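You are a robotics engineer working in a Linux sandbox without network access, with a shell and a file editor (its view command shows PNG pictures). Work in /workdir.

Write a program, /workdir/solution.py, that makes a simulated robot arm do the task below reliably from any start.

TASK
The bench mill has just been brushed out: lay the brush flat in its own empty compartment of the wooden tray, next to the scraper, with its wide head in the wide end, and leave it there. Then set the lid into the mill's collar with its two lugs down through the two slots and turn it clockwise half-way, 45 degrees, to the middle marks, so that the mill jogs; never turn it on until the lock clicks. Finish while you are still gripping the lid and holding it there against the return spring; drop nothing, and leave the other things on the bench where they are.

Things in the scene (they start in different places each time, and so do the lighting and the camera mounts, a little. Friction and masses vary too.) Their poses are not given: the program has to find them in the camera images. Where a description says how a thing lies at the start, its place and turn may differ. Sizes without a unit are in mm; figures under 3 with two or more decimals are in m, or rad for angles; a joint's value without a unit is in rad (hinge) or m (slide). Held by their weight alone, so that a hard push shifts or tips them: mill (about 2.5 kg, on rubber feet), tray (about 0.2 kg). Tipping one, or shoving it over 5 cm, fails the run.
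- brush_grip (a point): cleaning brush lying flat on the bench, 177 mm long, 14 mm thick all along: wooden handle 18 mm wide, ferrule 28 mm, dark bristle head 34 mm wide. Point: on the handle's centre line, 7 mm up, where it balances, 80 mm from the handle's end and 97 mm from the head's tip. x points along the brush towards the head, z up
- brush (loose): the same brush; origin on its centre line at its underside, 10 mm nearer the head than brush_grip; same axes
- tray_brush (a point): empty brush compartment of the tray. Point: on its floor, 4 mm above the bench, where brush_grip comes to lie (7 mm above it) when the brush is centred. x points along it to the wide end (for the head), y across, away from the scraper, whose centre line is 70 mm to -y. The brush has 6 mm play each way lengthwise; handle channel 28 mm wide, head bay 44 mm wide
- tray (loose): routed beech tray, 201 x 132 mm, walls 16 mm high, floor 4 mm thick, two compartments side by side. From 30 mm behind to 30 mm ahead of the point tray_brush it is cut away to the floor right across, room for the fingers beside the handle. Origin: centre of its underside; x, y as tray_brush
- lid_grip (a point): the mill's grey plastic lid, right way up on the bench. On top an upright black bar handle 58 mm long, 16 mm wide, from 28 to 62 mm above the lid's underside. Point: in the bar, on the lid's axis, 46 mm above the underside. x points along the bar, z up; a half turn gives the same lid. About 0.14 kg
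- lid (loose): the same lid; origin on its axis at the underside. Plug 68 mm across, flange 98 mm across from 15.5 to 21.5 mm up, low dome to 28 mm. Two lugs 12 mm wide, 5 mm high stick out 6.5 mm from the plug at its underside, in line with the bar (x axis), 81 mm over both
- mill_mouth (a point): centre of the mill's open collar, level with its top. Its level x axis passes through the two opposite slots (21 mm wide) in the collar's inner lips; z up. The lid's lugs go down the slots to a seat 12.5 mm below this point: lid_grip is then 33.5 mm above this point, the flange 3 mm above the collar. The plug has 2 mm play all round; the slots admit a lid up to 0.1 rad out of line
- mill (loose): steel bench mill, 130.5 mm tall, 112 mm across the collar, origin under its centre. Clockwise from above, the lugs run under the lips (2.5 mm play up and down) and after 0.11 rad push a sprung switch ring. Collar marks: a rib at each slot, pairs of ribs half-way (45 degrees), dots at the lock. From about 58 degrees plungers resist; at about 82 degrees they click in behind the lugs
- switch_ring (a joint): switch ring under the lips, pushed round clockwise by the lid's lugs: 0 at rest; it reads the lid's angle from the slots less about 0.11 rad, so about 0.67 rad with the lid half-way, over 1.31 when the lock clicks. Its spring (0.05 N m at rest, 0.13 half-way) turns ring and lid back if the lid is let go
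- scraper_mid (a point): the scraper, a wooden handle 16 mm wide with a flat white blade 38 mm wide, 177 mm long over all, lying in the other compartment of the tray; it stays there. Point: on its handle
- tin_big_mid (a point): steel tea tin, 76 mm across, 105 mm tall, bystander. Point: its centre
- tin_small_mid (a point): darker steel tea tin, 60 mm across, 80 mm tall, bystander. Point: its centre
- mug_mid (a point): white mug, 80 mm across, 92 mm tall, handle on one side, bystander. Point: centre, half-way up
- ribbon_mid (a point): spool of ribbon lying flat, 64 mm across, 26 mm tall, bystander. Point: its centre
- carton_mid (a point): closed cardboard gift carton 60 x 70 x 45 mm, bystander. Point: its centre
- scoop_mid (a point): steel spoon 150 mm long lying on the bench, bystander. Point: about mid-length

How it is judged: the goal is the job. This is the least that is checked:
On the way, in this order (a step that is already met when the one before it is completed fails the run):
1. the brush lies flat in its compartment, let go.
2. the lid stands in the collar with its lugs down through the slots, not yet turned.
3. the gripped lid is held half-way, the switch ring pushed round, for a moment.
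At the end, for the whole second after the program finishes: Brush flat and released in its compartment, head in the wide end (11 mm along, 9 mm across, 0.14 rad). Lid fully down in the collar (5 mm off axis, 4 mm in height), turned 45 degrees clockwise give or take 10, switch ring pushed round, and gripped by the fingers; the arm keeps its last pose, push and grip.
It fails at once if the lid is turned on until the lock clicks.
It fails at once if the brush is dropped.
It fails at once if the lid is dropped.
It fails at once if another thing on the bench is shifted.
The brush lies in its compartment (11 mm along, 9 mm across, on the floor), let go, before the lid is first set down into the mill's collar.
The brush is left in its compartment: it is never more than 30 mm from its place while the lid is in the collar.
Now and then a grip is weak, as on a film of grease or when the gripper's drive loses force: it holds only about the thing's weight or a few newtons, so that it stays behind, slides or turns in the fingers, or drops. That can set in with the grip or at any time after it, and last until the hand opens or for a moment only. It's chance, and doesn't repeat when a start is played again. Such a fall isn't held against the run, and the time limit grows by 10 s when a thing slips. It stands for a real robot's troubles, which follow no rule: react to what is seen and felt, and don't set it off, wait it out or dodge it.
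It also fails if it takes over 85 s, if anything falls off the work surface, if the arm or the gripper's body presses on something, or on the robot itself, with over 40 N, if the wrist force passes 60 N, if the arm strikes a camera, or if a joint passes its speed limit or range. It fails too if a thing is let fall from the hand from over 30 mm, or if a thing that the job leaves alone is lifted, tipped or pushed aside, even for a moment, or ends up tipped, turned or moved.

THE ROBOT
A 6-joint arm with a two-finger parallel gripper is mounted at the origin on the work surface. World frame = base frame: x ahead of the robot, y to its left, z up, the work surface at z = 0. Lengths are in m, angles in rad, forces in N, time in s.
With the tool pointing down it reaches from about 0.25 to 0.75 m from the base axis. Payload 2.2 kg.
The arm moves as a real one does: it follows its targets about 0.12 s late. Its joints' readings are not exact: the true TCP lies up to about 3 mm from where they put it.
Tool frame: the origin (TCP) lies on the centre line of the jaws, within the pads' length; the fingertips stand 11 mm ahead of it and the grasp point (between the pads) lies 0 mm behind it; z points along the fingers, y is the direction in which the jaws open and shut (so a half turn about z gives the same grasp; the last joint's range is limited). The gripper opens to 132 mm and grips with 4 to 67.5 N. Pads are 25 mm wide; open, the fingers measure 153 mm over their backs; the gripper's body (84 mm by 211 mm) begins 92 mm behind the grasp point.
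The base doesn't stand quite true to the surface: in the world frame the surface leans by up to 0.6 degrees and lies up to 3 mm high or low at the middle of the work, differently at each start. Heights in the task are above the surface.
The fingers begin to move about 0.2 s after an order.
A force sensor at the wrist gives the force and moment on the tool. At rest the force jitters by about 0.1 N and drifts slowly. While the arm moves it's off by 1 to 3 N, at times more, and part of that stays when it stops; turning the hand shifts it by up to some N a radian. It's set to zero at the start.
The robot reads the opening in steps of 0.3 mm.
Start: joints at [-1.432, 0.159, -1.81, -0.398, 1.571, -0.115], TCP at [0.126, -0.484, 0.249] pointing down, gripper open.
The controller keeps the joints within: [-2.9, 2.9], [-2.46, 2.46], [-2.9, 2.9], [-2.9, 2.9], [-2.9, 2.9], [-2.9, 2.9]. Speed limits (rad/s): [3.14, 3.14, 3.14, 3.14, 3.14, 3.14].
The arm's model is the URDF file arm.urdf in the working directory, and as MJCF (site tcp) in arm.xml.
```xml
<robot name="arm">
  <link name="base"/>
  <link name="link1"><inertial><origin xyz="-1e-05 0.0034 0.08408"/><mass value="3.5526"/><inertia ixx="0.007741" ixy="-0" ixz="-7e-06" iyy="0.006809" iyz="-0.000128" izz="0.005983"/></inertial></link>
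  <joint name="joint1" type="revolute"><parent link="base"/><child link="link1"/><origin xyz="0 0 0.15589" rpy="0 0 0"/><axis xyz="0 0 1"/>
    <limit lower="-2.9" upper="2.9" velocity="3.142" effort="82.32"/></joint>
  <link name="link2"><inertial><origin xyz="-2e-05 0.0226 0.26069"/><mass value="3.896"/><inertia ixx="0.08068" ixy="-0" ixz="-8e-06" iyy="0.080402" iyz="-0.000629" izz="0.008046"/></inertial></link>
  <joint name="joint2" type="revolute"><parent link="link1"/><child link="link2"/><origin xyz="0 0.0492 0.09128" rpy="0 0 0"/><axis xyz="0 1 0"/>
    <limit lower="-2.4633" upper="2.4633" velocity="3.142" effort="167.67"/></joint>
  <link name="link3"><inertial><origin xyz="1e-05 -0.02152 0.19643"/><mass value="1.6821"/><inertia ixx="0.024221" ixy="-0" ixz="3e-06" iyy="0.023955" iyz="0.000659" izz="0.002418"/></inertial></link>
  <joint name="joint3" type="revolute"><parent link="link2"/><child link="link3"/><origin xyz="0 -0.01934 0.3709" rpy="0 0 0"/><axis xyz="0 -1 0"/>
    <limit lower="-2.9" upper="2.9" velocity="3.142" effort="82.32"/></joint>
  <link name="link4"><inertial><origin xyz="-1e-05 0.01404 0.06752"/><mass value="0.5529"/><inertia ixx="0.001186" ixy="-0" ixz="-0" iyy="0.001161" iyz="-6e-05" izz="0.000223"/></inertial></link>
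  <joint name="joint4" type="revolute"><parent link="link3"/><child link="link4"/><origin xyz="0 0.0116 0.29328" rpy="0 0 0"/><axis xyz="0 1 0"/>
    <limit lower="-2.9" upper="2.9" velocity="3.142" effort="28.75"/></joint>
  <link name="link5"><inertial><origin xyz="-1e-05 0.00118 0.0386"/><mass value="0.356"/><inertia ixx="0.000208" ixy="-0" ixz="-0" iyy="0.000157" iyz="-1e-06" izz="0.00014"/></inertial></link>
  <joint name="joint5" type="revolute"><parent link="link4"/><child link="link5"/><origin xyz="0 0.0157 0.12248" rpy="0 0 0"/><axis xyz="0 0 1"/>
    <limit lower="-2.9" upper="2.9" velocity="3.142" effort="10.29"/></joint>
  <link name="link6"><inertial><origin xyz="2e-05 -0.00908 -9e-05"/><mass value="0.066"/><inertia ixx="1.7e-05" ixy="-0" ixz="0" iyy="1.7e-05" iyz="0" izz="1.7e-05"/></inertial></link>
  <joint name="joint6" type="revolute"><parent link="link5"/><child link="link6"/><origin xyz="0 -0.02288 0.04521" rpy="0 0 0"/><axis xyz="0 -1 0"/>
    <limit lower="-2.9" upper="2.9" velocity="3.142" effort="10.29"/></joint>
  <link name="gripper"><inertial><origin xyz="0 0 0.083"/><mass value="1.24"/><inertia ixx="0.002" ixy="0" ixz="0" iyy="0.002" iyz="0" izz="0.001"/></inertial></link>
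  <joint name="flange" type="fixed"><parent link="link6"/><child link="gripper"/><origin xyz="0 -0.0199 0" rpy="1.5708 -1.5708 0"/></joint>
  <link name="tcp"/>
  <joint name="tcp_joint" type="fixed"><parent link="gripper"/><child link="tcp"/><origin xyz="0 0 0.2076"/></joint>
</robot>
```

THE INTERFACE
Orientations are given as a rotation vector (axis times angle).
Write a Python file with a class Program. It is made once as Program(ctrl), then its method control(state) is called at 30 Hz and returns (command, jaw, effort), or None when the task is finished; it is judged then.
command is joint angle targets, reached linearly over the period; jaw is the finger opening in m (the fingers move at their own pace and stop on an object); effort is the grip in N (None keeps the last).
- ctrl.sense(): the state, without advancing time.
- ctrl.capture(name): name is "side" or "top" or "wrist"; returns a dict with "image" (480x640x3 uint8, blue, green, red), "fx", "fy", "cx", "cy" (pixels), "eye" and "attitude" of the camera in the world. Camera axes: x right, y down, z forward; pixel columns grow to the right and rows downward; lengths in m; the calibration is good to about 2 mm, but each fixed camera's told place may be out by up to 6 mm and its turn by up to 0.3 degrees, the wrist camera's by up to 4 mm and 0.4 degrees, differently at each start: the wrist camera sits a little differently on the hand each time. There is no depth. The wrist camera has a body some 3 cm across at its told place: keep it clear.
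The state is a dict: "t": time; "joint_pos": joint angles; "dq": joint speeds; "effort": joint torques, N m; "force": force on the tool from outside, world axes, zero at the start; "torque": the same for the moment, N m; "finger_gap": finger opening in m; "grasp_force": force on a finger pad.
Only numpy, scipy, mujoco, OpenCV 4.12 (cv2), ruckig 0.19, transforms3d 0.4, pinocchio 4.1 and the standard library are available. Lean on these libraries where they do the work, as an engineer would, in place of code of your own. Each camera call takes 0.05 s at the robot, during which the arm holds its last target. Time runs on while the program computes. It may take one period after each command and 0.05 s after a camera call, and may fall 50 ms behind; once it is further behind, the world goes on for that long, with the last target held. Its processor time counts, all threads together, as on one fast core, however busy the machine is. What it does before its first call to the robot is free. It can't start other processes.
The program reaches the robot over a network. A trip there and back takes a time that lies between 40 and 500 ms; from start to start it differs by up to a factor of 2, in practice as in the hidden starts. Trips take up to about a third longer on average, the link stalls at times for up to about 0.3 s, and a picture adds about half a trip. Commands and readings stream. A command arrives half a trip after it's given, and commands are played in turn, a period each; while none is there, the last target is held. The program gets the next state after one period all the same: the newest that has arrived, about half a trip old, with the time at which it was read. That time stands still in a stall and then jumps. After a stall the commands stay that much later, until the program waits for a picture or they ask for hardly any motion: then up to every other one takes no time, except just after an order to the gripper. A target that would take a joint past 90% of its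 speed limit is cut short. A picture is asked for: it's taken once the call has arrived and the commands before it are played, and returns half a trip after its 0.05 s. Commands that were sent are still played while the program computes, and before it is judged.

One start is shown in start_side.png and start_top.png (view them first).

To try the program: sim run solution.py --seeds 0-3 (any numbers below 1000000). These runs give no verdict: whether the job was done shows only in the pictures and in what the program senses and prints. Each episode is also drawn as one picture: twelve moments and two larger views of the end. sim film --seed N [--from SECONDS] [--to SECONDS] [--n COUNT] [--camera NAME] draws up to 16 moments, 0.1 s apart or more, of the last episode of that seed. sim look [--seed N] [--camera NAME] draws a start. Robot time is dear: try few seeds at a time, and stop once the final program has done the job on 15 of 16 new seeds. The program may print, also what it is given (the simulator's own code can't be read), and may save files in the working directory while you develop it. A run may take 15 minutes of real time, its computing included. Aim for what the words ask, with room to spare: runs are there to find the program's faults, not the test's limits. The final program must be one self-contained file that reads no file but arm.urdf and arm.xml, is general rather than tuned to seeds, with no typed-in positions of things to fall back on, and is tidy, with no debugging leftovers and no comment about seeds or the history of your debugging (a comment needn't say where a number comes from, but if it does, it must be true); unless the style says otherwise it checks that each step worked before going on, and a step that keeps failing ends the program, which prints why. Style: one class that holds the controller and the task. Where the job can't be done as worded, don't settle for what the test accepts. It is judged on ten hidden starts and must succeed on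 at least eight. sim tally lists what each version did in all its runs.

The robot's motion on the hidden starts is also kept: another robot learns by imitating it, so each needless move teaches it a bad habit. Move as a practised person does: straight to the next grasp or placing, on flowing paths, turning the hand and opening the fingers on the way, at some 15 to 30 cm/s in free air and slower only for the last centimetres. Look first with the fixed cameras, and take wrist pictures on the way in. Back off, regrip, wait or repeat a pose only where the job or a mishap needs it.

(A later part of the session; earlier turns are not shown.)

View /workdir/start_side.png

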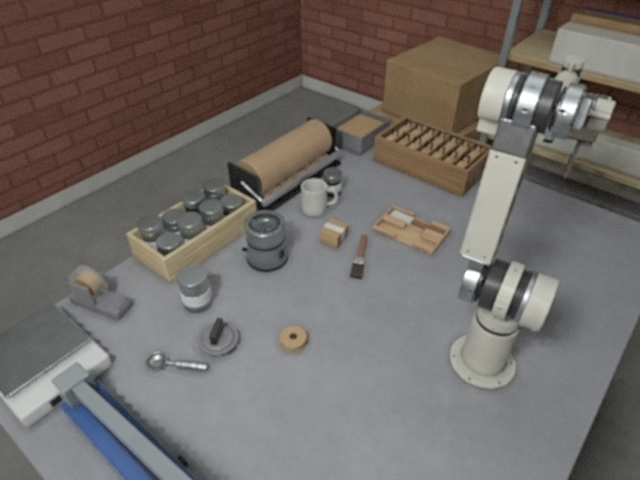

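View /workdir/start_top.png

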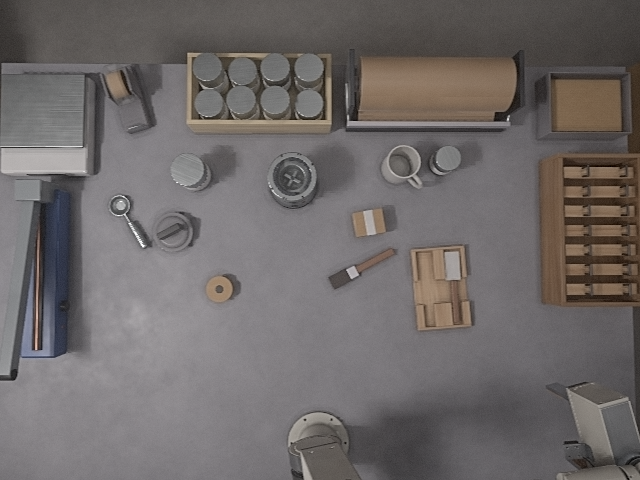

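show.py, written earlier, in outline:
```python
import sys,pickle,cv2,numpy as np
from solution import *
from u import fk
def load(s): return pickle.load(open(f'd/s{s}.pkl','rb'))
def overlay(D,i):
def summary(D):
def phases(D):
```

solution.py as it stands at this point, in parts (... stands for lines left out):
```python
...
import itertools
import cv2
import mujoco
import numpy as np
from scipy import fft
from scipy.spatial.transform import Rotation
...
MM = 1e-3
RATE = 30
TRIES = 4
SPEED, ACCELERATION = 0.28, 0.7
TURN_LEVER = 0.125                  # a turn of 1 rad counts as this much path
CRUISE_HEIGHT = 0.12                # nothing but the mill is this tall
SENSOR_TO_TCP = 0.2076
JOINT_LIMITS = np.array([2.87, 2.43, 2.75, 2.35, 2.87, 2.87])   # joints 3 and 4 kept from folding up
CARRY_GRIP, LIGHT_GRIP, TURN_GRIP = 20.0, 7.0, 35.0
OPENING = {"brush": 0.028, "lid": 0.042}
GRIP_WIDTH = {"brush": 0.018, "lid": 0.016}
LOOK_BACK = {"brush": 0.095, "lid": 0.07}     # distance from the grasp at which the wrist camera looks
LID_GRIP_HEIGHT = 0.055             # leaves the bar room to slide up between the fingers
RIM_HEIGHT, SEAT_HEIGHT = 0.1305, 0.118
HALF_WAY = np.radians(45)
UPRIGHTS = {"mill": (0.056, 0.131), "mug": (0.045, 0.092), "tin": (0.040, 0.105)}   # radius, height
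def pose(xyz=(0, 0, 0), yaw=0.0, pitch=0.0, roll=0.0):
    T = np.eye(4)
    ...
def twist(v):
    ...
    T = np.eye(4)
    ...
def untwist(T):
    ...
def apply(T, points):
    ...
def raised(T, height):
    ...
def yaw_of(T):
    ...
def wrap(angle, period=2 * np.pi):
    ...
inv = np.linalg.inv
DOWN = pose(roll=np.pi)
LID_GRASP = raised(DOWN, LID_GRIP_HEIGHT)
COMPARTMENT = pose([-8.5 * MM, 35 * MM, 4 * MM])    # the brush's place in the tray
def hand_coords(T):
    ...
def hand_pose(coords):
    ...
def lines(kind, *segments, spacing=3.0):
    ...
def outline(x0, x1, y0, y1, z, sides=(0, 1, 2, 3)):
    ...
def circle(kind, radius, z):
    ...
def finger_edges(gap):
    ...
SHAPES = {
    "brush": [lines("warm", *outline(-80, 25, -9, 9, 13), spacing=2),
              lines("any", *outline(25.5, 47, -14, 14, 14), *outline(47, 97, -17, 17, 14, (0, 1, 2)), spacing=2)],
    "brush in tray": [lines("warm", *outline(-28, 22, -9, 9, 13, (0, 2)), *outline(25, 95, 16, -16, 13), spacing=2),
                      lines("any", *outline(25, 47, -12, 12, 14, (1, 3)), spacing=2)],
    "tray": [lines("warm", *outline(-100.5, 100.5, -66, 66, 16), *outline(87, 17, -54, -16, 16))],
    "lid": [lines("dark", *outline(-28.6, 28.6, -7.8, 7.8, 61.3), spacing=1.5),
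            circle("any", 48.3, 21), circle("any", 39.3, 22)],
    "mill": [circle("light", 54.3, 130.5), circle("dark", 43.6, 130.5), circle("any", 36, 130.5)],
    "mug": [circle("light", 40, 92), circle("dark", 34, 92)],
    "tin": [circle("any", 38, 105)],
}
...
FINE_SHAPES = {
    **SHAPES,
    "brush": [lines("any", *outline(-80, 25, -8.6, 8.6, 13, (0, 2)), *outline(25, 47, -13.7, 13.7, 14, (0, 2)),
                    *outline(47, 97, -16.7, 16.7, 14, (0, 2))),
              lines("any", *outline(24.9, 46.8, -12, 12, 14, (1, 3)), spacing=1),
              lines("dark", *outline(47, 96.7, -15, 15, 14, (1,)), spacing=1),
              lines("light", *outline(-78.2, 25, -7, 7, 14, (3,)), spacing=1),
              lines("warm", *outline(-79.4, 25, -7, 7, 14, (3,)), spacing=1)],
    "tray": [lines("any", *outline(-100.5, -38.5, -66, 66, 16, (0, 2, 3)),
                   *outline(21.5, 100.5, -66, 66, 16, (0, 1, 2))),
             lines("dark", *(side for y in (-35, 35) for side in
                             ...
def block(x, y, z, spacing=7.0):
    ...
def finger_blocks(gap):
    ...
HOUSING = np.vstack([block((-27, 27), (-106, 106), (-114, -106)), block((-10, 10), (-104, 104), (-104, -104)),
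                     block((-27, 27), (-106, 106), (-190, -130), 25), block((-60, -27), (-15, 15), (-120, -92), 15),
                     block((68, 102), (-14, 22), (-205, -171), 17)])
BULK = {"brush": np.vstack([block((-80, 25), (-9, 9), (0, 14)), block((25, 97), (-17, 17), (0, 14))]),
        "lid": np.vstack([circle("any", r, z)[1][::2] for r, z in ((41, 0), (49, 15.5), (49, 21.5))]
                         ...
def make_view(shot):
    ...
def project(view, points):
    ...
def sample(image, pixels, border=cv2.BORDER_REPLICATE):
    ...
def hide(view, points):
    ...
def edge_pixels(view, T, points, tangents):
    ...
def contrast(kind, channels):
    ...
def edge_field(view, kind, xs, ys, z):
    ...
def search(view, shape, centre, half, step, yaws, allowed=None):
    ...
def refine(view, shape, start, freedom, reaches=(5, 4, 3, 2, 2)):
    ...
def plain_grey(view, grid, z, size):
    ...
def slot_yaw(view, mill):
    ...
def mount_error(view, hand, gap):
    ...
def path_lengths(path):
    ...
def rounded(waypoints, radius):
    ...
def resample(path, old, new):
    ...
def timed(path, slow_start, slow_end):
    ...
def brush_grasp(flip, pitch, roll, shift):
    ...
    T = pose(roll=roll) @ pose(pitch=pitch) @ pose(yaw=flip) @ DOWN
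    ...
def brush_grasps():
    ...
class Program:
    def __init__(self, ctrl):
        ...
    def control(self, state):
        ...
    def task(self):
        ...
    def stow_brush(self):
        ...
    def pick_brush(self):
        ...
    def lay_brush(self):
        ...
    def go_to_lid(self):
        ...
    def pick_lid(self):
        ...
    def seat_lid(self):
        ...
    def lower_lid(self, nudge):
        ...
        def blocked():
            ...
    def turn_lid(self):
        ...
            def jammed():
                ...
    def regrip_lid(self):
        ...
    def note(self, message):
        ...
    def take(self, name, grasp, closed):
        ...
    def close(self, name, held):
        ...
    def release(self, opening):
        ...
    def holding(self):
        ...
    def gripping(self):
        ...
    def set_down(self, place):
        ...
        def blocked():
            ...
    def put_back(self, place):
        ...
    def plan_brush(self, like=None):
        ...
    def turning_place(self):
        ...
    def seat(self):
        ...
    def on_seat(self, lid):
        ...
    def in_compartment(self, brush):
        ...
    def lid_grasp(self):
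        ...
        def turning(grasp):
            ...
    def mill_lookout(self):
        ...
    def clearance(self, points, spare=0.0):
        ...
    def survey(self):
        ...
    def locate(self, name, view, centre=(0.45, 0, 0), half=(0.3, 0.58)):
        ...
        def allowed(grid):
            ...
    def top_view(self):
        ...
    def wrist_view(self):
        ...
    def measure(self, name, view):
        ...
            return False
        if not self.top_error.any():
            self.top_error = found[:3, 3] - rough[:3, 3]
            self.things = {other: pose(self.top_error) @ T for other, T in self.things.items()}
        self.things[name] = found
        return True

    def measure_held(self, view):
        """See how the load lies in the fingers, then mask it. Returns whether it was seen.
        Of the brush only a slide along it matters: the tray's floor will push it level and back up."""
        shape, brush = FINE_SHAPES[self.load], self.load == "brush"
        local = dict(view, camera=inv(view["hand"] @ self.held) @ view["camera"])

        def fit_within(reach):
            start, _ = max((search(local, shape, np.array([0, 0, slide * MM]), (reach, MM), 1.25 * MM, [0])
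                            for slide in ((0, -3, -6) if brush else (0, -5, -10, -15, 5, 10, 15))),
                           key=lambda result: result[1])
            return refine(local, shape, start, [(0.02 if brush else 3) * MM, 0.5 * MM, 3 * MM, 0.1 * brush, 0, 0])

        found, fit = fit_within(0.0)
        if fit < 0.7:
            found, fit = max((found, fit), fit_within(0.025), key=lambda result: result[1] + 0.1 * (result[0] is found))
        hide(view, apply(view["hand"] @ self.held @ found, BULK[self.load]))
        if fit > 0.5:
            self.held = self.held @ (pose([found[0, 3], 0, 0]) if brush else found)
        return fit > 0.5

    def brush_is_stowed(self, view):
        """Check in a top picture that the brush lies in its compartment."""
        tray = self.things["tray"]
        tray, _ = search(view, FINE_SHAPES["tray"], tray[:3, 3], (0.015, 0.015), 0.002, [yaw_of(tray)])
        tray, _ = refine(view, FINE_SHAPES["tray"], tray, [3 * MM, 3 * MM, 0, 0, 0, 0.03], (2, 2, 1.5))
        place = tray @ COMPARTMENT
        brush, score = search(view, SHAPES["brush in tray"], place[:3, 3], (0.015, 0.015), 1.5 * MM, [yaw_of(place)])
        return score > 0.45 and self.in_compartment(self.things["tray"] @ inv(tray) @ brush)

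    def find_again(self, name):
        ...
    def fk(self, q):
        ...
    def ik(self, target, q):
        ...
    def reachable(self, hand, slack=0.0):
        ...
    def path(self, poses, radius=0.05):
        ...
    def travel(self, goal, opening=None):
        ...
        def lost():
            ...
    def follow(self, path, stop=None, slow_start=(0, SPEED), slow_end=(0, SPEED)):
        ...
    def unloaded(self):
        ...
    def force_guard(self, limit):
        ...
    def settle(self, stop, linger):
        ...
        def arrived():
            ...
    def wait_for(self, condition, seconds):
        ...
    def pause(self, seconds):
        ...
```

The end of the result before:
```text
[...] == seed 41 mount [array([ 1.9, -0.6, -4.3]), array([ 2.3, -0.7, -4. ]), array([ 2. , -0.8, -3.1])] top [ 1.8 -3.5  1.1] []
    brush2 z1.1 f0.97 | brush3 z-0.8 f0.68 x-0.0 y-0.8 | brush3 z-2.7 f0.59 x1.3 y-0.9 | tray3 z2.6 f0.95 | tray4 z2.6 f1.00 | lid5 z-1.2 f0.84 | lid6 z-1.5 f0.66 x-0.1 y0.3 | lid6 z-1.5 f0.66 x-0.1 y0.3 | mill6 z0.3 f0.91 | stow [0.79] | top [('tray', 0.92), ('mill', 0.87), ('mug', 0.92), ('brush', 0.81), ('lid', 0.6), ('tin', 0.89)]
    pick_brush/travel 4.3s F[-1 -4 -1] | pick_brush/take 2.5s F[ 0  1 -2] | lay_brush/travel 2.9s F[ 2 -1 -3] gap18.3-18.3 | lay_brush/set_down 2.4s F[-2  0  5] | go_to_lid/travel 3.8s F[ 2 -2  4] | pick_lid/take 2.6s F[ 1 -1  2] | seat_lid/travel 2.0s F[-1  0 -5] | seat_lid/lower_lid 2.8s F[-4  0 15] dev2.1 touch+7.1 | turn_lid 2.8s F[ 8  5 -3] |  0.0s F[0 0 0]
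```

```bash
cd /workdir && python3 show.py 19 | head -30; cp m.png m19.png; python3 show.py 39 >/dev/null; cp m.png m39.png
```

View /workdir/m19.png

View /workdir/m39.png

```text
mount [array([-0.7, -3. , -0.7]), array([-0.4, -2.9, -1.1]), array([-0.4, -2.9, -1.1]), array([-0.4, -2.9, -1.1]), array([-0.4, -3. , -1.1])] top [-7.7 -5.4 -1.8]
   2 brush [441.5  49.   -1.8] [138.7   0.   -0. ] fit 0.68
   3 brush [ 0.  -0.1  0.1] [-0.  -0.   0.3] fit 0.41
   3 brush [-1.2 -0.1 -0.4] [-0.   0.  -0.1] fit 0.50
   4 brush [440.   45.3  -1.8] [137.9  -0.    0. ] fit 0.39
   5 brush [440.5  48.6  -0.9] [138.1  -0.   -0. ] fit 0.78
   6 brush [ 0.  -0.1 -0.2] [-0.   0.  -0.2] fit 0.64
   6 brush [-3.7  0.5 -3.9] [-0.   0.  -0.6] fit 0.76
   6 tray [ 506.  -285.1   -2.1] [-15.5   0.    0. ] fit 0.80
   7 tray [ 507.2 -284.7   -2.1] [-15.   0.   0.] fit 0.99
   8 lid [605.8 275.5  -1.5] [37.9  0.  -0. ] fit 0.77
   9 lid [0.4 0.8 0.6] [-0. -0.  0.] fit 0.72
   9 mill [529.6 104.6  -0.2] [ 7.  0. -0.] fit 0.82
  0.00 stow_brush/pick_brush/travel/follow cpu 1.58 gap 132.4 gf 0.0 
  4.62 stow_brush/pick_brush/travel/pause cpu 0.00 gap 28.1 gf 0.0 
  4.78 stow_brush/pick_brush/take/follow cpu 0.43 gap 28.1 gf 0.0 
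  6.46 stow_brush/pick_brush/take/close/wait_for cpu 0.00 gap 28.1 gf 0.0 [ 7.1 -0.  18.3]
  6.99 stow_brush/lay_brush/travel/follow cpu 0.02 gap 17.8 gf 20.0 [ 7.1 -0.  18.3]
  9.92 stow_brush/lay_brush/travel/pause cpu 0.00 gap 17.8 gf 20.0 [ 7.1 -0.  18.3]
  10.09 stow_brush/lay_brush/put_back/travel/follow cpu 0.38 gap 17.8 gf 20.0 [ 7.1 -0.  18.3]
  13.16 stow_brush/lay_brush/put_back/travel/pause cpu 0.00 gap 17.8 gf 20.0 [ 7.1 -0.  18.3]
  13.33 stow_brush/lay_brush/put_back/set_down/follow cpu 0.01 gap 17.8 gf 20.0 [ 7.1 -0.  18.3]
  14.37 stow_brush/lay_brush/put_back/set_down/pause cpu 0.00 gap 17.8 gf 7.0 [ 7.1 -0.  18.3]
  14.49 stow_brush/lay_brush/put_back/set_down/release/wait_for cpu 0.00 gap 17.8 gf 7.0 
  15.01 stow_brush/find_again/follow cpu 0.00 gap 24.5 gf 0.0 
  15.96 stow_brush/find_again/pause cpu 0.00 gap 28.1 gf 0.0 
  16.27 stow_brush/pick_brush/travel/follow cpu 0.44 gap 28.1 gf 0.0 
  17.75 stow_brush/pick_brush/travel/pause cpu 0.00 gap 28.1 gf 0.0 
  17.91 stow_brush/pick_brush/take/follow cpu 0.49 gap 28.1 gf 0.0 
  19.62 stow_brush/pick_brush/take/close/wait_for cpu 0.00 gap 28.1 gf 0.0 [ 7.1 -0.  18.3]
```

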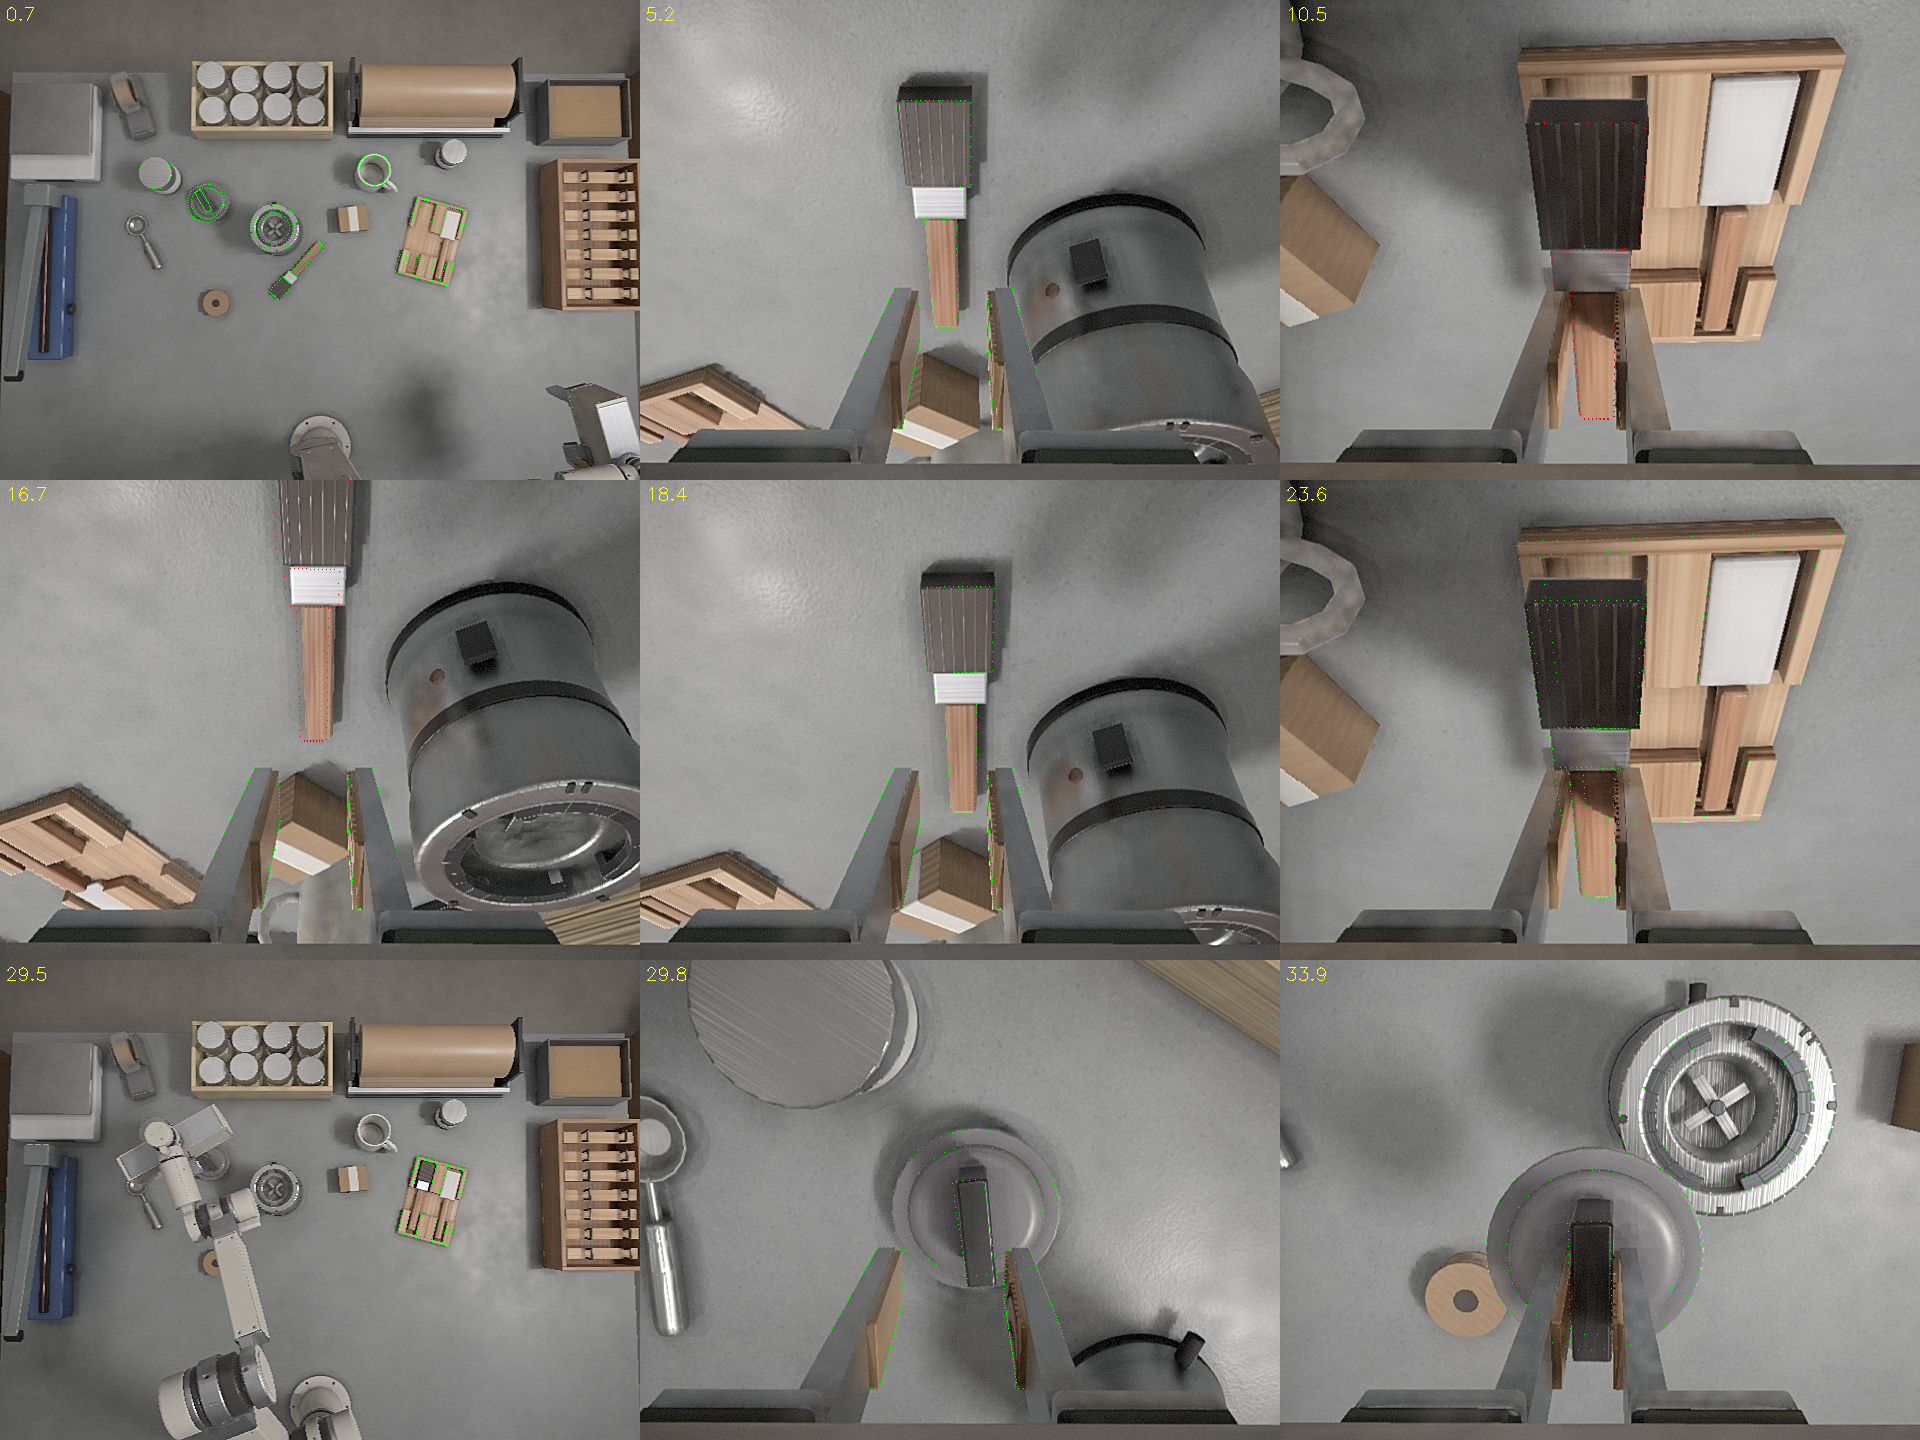

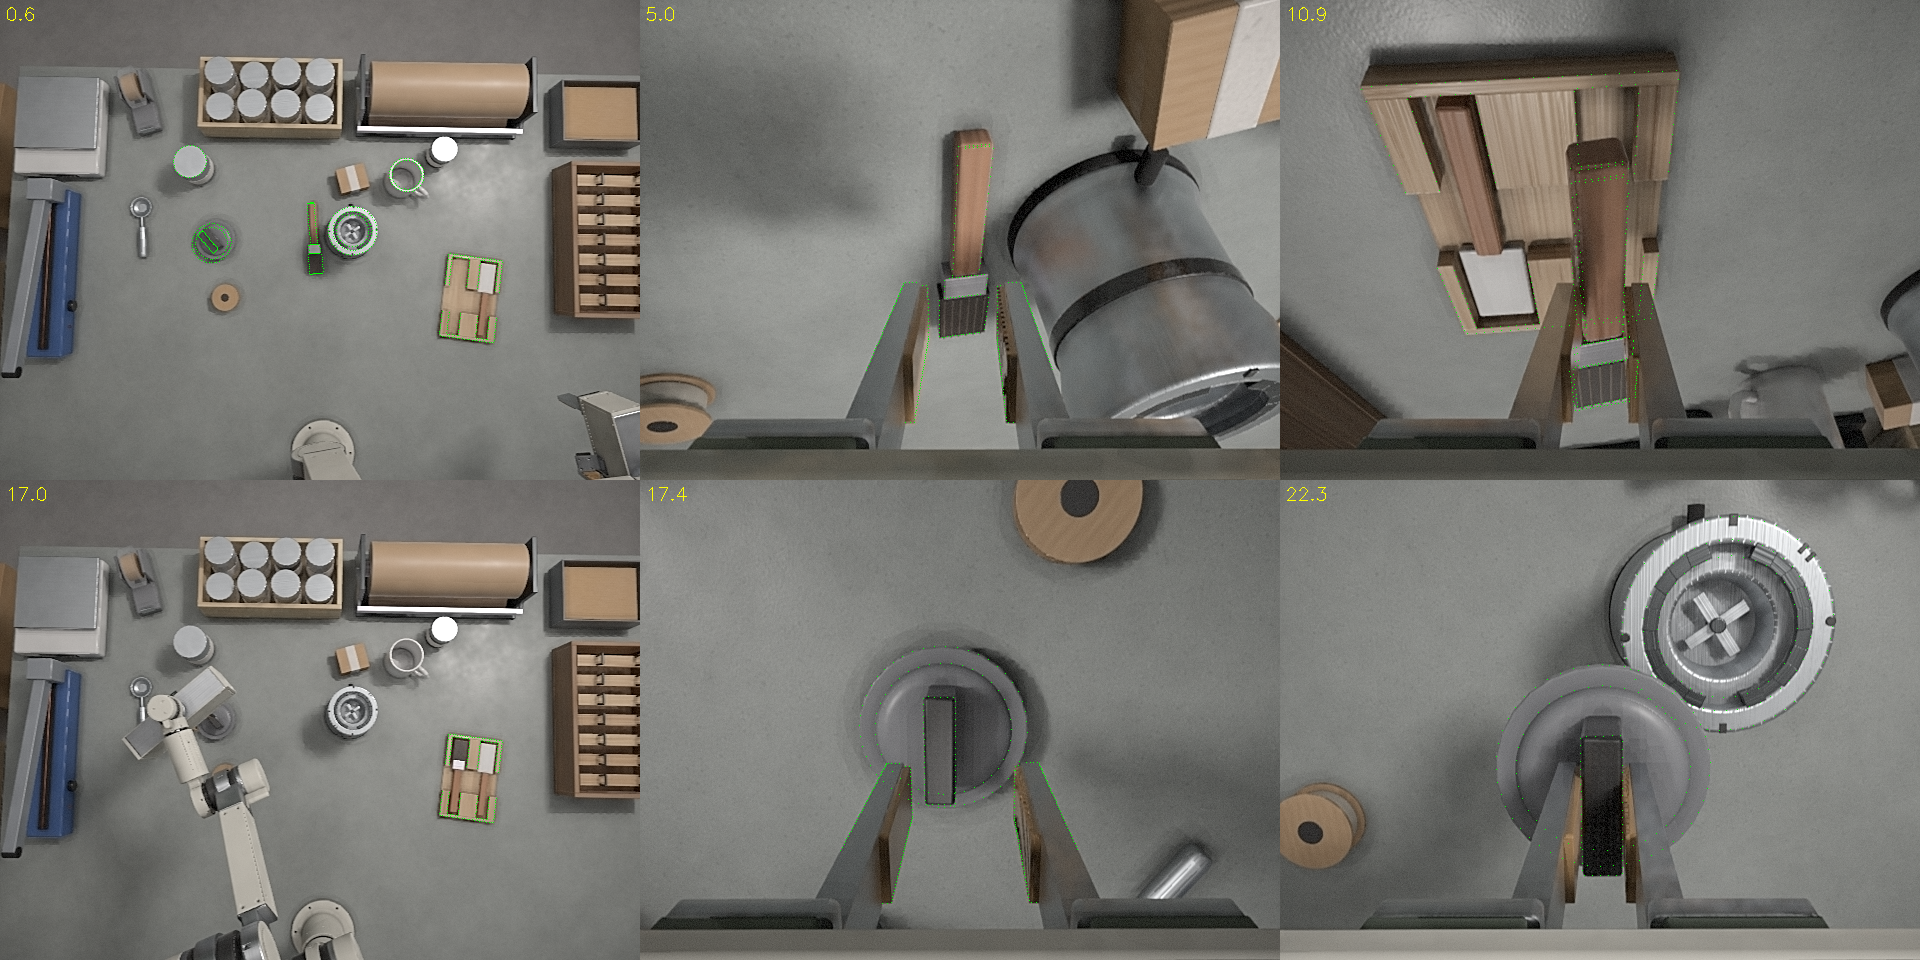

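```bash
cd /workdir && ls d/s*.pkl; cat > held.py <<'P'
import solution as S,glob,re
from show import *
S.brush_grasps=lambda:[(np.eye(4),np.eye(4),0)]
def cases(name):
    for f in sorted(glob.glob('d/s*.pkl')):
        s=f[3:-4];D=load(s);L=D['log']
        for k,(n,c,st) in enumerate(D['shots']):
            if n!='wrist' or k==0: continue
            pre=[l for l in L if l['st']['t']<=st['t']-.25]
            fits=[x for x in D['fits'] if x[0]==k]
            if not fits or fits[0][5]!=name: continue
            if abs(fits[0][3][0,3])>.06: continue
            held=[l['held'] for l in pre if l['held'] is not None and l['where'].endswith(('pause','follow')) and 'travel' in l['where']][-1]
            class C:
                def sense(s): return L[0]['st']
                def capture(s,n): return D['shots'][0][1]
            c0=C();P=Program(c0);P.wrist_view();P.mount_errors=D['me'][:2 if name=='brush' else 3]
            c0.sense=lambda:st;c0.capture=lambda n:c
            P.load,P.held=name,held
            yield s,k,P,c['image']
def draw(I,v,shape,T,col):
    for _,p,_ in shape:
        for u in project(v,apply(T,p)): cv2.circle(I,tuple(np.rint(u*2+.5).astype(int)),1,col,-1)
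if __name__=='__main__':
    O=[]
    for s,k,P,I in cases('brush'):
        v=P.wrist_view();loc=dict(v,camera=inv(v['hand']@P.held)@v['camera']);sh=FINE_SHAPES['brush']
        T,f=refine(loc,sh,np.eye(4),[3*MM,.7*MM,3*MM,.1,.05,.01],(10,8,6,4,3,3))
        print(s,k,T[:3,3]*1e3,np.degrees(untwist(T)[3:]),round(f,2))
        I=cv2.resize(I,None,fx=2,fy=2,interpolation=cv2.INTER_CUBIC);draw(I,loc,sh,np.eye(4),(0,0,255));draw(I,loc,sh,T,(0,255,0));I=I[:900,470:810].copy();cv2.putText(I,s,(5,20),0,.7,(0,255,255));O.append(I)
    O+=[0*O[0]]*(-len(O)%6);cv2.imwrite('m.png',np.vstack([np.hstack(O[i:i+6]) for i in range(0,len(O),6)]))
P
python3 held.py
```

View /workdir/m.png

```text
d/s1.pkl
d/s16.pkl
d/s19.pkl
d/s2.pkl
d/s39.pkl
d/s4.pkl
d/s41.pkl
d/s7.pkl
16 3 [-0.8 -0.3  3.4] [-1.5 -1.1  0.2] 0.96
19 3 [0.1 0.1 0.3] [-0.3 -0.6 -0.4] 0.76
19 6 [-0.1  0.1 -0.6] [-0.  -0.9 -0.1] 0.8
2 3 [-0.6  0.1  0.6] [-1.1  0.7 -0.4] 0.87
39 3 [-3.7 -1.1  2.2] [-5.2  1.6  1.1] 0.83
41 3 [ 0.   0.7 -0.6] [ 4.7 -1.4  0.1] 0.96
7 3 [ 1.2 -0.2 -2.7] [-0.9 -1.6  0.4] 0.94
```

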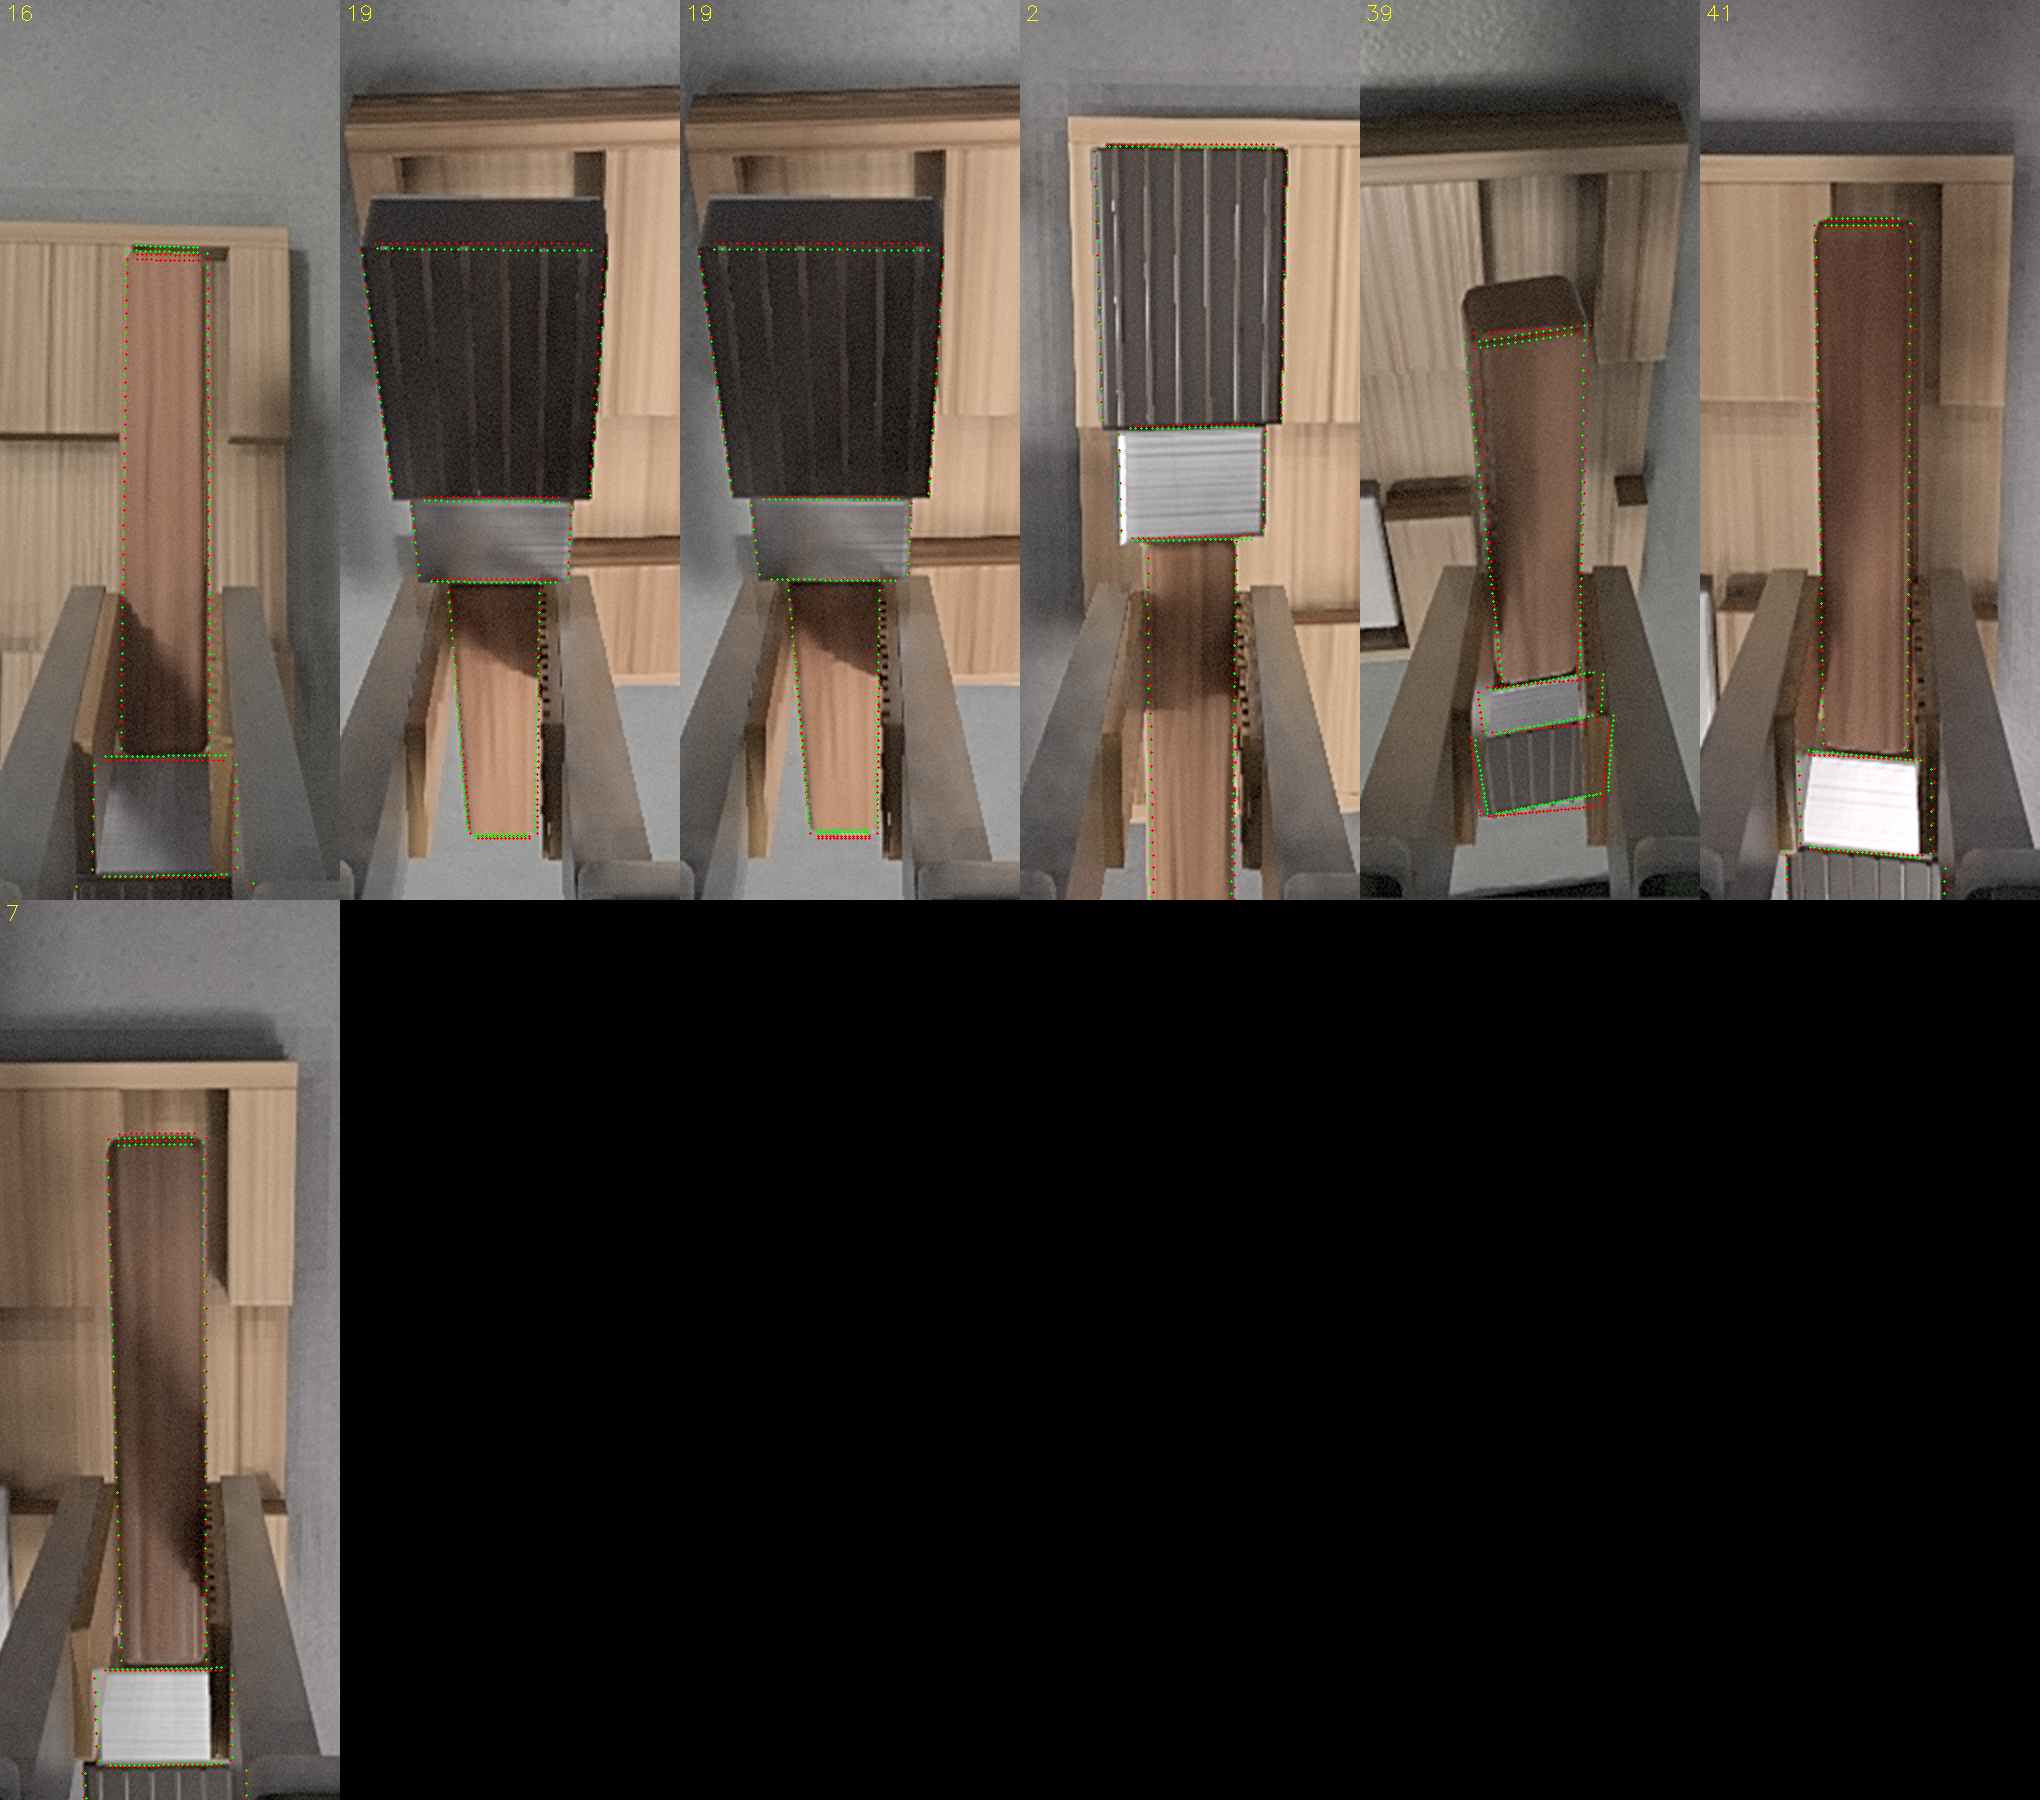

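```bash
cd /workdir && python3 - <<'P'
s=open('solution.py').read()
a=s.index("    def measure_held(self, view):");b=s.index("    def brush_is_stowed")
s=s[:a]+'''    def measure_held(self, view):
        """See how the load lies in the fingers, then mask it. Returns whether it was seen.
        Of the brush only a slide along it matters: the tray's floor will push it level and back up."""
        shape, brush = FINE_SHAPES[self.load], self.load == "brush"
        local = dict(view, camera=inv(view["hand"] @ self.held) @ view["camera"])
        slack = [0.1 * MM, 0.7 * MM, 0.3 * MM, 0.1, 0.05, 0.01] if brush else [3 * MM, 0.5 * MM, 3 * MM, 0, 0, 0]
        reaches = (10, 8, 6, 4, 3, 3) if brush else (8, 5, 4, 3, 2, 2)
        found, fit = refine(local, shape, np.eye(4), slack, reaches)
        if fit < (0.8 if brush else 0.7):
            slides = [search(local, shape, np.array([0, 0, z * MM]), (0.025, MM), 1.25 * MM, [0])
                      for z in ((0, -3, -6) if brush else (0, -5, -10, -15, 5, 10, 15))]
            slid, slid_fit = refine(local, shape, max(slides, key=lambda slide: slide[1])[0], slack, reaches)
            if slid_fit > fit + 0.08:
                found, fit = slid, slid_fit
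        hide(view, apply(view["hand"] @ self.held @ found, BULK[self.load]))
        if fit > 0.5:
            self.held = self.held @ (pose([found[0, 3], 0, 0]) if brush else found)
        return fit > 0.5

'''+s[b:]
open('solution.py','w').write(s)
P
cat > held2.py <<'P'
from held import *
import sys
name=sys.argv[1]
R=S.refine;last=[]
def rf(*a,**k):
    r=R(*a,**k);last.append(r[1]);return r
S.refine=rf
E={'brush':[(0,0,0),(3,0,0),(-3,0,0),(6,0,0),(-6,0,0),(12,0,0),(-12,0,0),(0,-3,0),(0,0,5),(0,0,-5),(0,0,15),(0,0,-15),(5,-3,5)],'lid':[(0,0,0),(3,0,0),(-3,0,0),(8,0,0),(-8,0,0),(0,-3,0),(0,-7,0),(0,-12,0),(0,6,0),(0,0,3),(0,0,-3),(0,0,8),(0,0,-8)]}[name]
print(E)
for s,k,P,I in cases(name):
    h=P.held.copy();o=[]
    for x,z,p in E:
        c=pose([0,0,.009 if name=='brush' else .055])
        P.held=h@inv(c@pose([x*MM,0,z*MM],pitch=np.radians(p))@inv(c));v=P.wrist_view();last.clear();ok=P.measure_held(v);e=inv(h)@P.held
        o.append('%s%4.1f'%('+' if ok else 'X',e[0,3]*1e3)+('' if name=='brush' else ',%.1f'%(e[2,3]*1e3))+'('+'/'.join('%d'%(f*100) for f in last)+')')
    print(s,' '.join(o))
P
python3 held2.py brush; python3 held2.py lid
```

```text
[(0, 0, 0), (3, 0, 0), (-3, 0, 0), (6, 0, 0), (-6, 0, 0), (12, 0, 0), (-12, 0, 0), (0, -3, 0), (0, 0, 5), (0, 0, -5), (0, 0, 15), (0, 0, -15), (5, -3, 5)]
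16 +-0.2(83) +-3.0(76/75) +-0.7(51/76) +-1.2(59/87) +-0.4(59/84) +-0.7(60/76) +-0.6(46/75) + 0.0(77/77) + 0.7(73/73) +-0.7(73/67) + 2.3(58/63) +-2.2(78/73) +-4.5(80)
19 +-0.0(73/70) +-4.2(53/65) + 2.9(60/67) +-5.9(67/66) + 5.9(70/74) +-12.0(64/67) +-4.2(39/65) +-0.0(65/70) + 0.8(61/62) +-10.8(57/69) X 2.3(50/50) +-14.4(45/57) +-4.5(62/42)
19 + 0.0(80) +-2.9(61/66) + 2.9(64/66) +-3.4(56/65) + 6.0(71/67) +-3.2(53/66) +-3.0(51/66) +-0.0(74/67) + 0.8(57/53) +-0.8(54/52) X 2.3(43/43) +-9.6(48/60) +-4.4(61/53)
2 +-0.1(83) +-2.9(70/67) + 3.0(63/70) + 0.3(60/83) +-0.2(63/76) +-0.8(48/70) +-0.5(50/67) +-0.1(72/78) + 0.8(59/77) +-0.7(80) X 2.3(49/47) +-2.3(66/69) + 1.7(58/71)
39 +-0.0(76/61) +-2.9(63/70) + 2.9(71/67) +-5.9(54/62) +11.0(41/60) +-1.9(44/67) + 4.5(37/70) + 5.0(25/69) + 0.7(71/54) +-0.8(74/56) +14.4(30/62) +-25.3(36/58) +-28.1(41/60)
41 +-0.1(94) + 0.5(47/81) + 0.3(51/97) + 1.5(54/71) + 6.0(51/51) + 0.3(50/97) + 0.5(43/81) +-0.2(79/73) + 0.5(80) +-0.6(92) + 1.0(45/59) +-15.8(42/53) +-4.4(54/57)
7 + 0.1(80) + 1.8(55/90) + 1.6(41/88) + 1.4(44/90) + 2.0(43/84) + 1.6(44/88) + 1.8(36/90) +-0.1(65/52) + 0.6(70/68) +-0.7(77/75) + 2.3(74/54) +-2.3(60/52) +-4.4(57/58)
[(0, 0, 0), (3, 0, 0), (-3, 0, 0), (8, 0, 0), (-8, 0, 0), (0, -3, 0), (0, -7, 0), (0, -12, 0), (0, 6, 0), (0, 0, 3), (0, 0, -3), (0, 0, 8), (0, 0, -8)]
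16 + 0.6,1.4(78) + 0.6,1.3(81) + 0.6,1.4(82) + 0.6,1.3(29/83) + 0.6,1.3(37/80) + 0.6,1.4(81) + 0.6,1.5(81) + 0.9,3.4(74) + 0.5,1.2(81) + 1.9,-0.0(69/68) +-0.5,3.2(70) + 4.5,-0.8(63/60) +-2.3,5.0(58/64)
19 + 1.6,3.1(80) + 0.4,1.3(72) + 1.6,3.1(79) + 1.4,2.2(31/75) + 1.5,2.9(38/78) + 1.6,3.2(77) + 1.6,3.4(73) + 1.6,3.0(42/79) + 1.4,2.2(79) + 2.7,0.9(66/64) + 0.1,1.7(70) + 5.3,-0.2(61/62) +-2.3,-0.1(48/59)
2 +-0.5,-0.4(77) +-0.6,-0.5(80) + 0.1,-0.0(80) +-0.6,-0.7(42/81) +-0.6,-0.6(51/79) +-0.5,-0.3(80) +-0.5,-0.2(79) +-0.6,-0.7(49/78) +-0.2,-0.6(82) + 0.9,-1.5(79) +-1.8,-1.5(76) + 4.4,-1.1(65/69) +-3.8,-2.8(59/79)
39 + 0.1,-0.6(70) + 0.3,1.1(72) + 0.1,-0.5(70) + 0.0,-0.7(30/73) + 0.1,-0.6(41/73) + 0.1,-0.5(68/74) + 0.4,1.5(70) +-0.0,-0.8(44/71) +-0.0,-1.0(70) + 1.4,-1.9(69/66) +-1.3,0.4(72) + 3.5,-4.2(36/59) +-3.4,-1.9(50/63)
41 + 0.2,-1.0(69/67) + 0.3,-0.9(72) + 0.2,-0.9(69/68) +-0.0,-1.4(22/67) +-0.1,-1.5(33/68) + 0.3,-0.9(69/67) + 0.3,0.8(65/67) +-0.1,-1.4(45/67) +-0.0,-1.4(69/67) + 1.4,-2.7(63/70) +-0.9,0.7(67/61) + 3.6,-4.4(64/62) +-3.7,3.3(55/59)
7 +-0.0,2.2(71) +-0.1,2.1(71) + 0.3,2.6(70) +-0.1,2.1(28/71) +-0.1,2.2(35/71) +-0.0,2.3(72) + 0.0,2.4(71) +-0.0,2.4(72) +-0.1,2.1(73) + 1.6,-0.2(69/72) +-0.9,1.7(71) + 2.6,4.0(37/56) +-4.5,3.9(51/58)
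```

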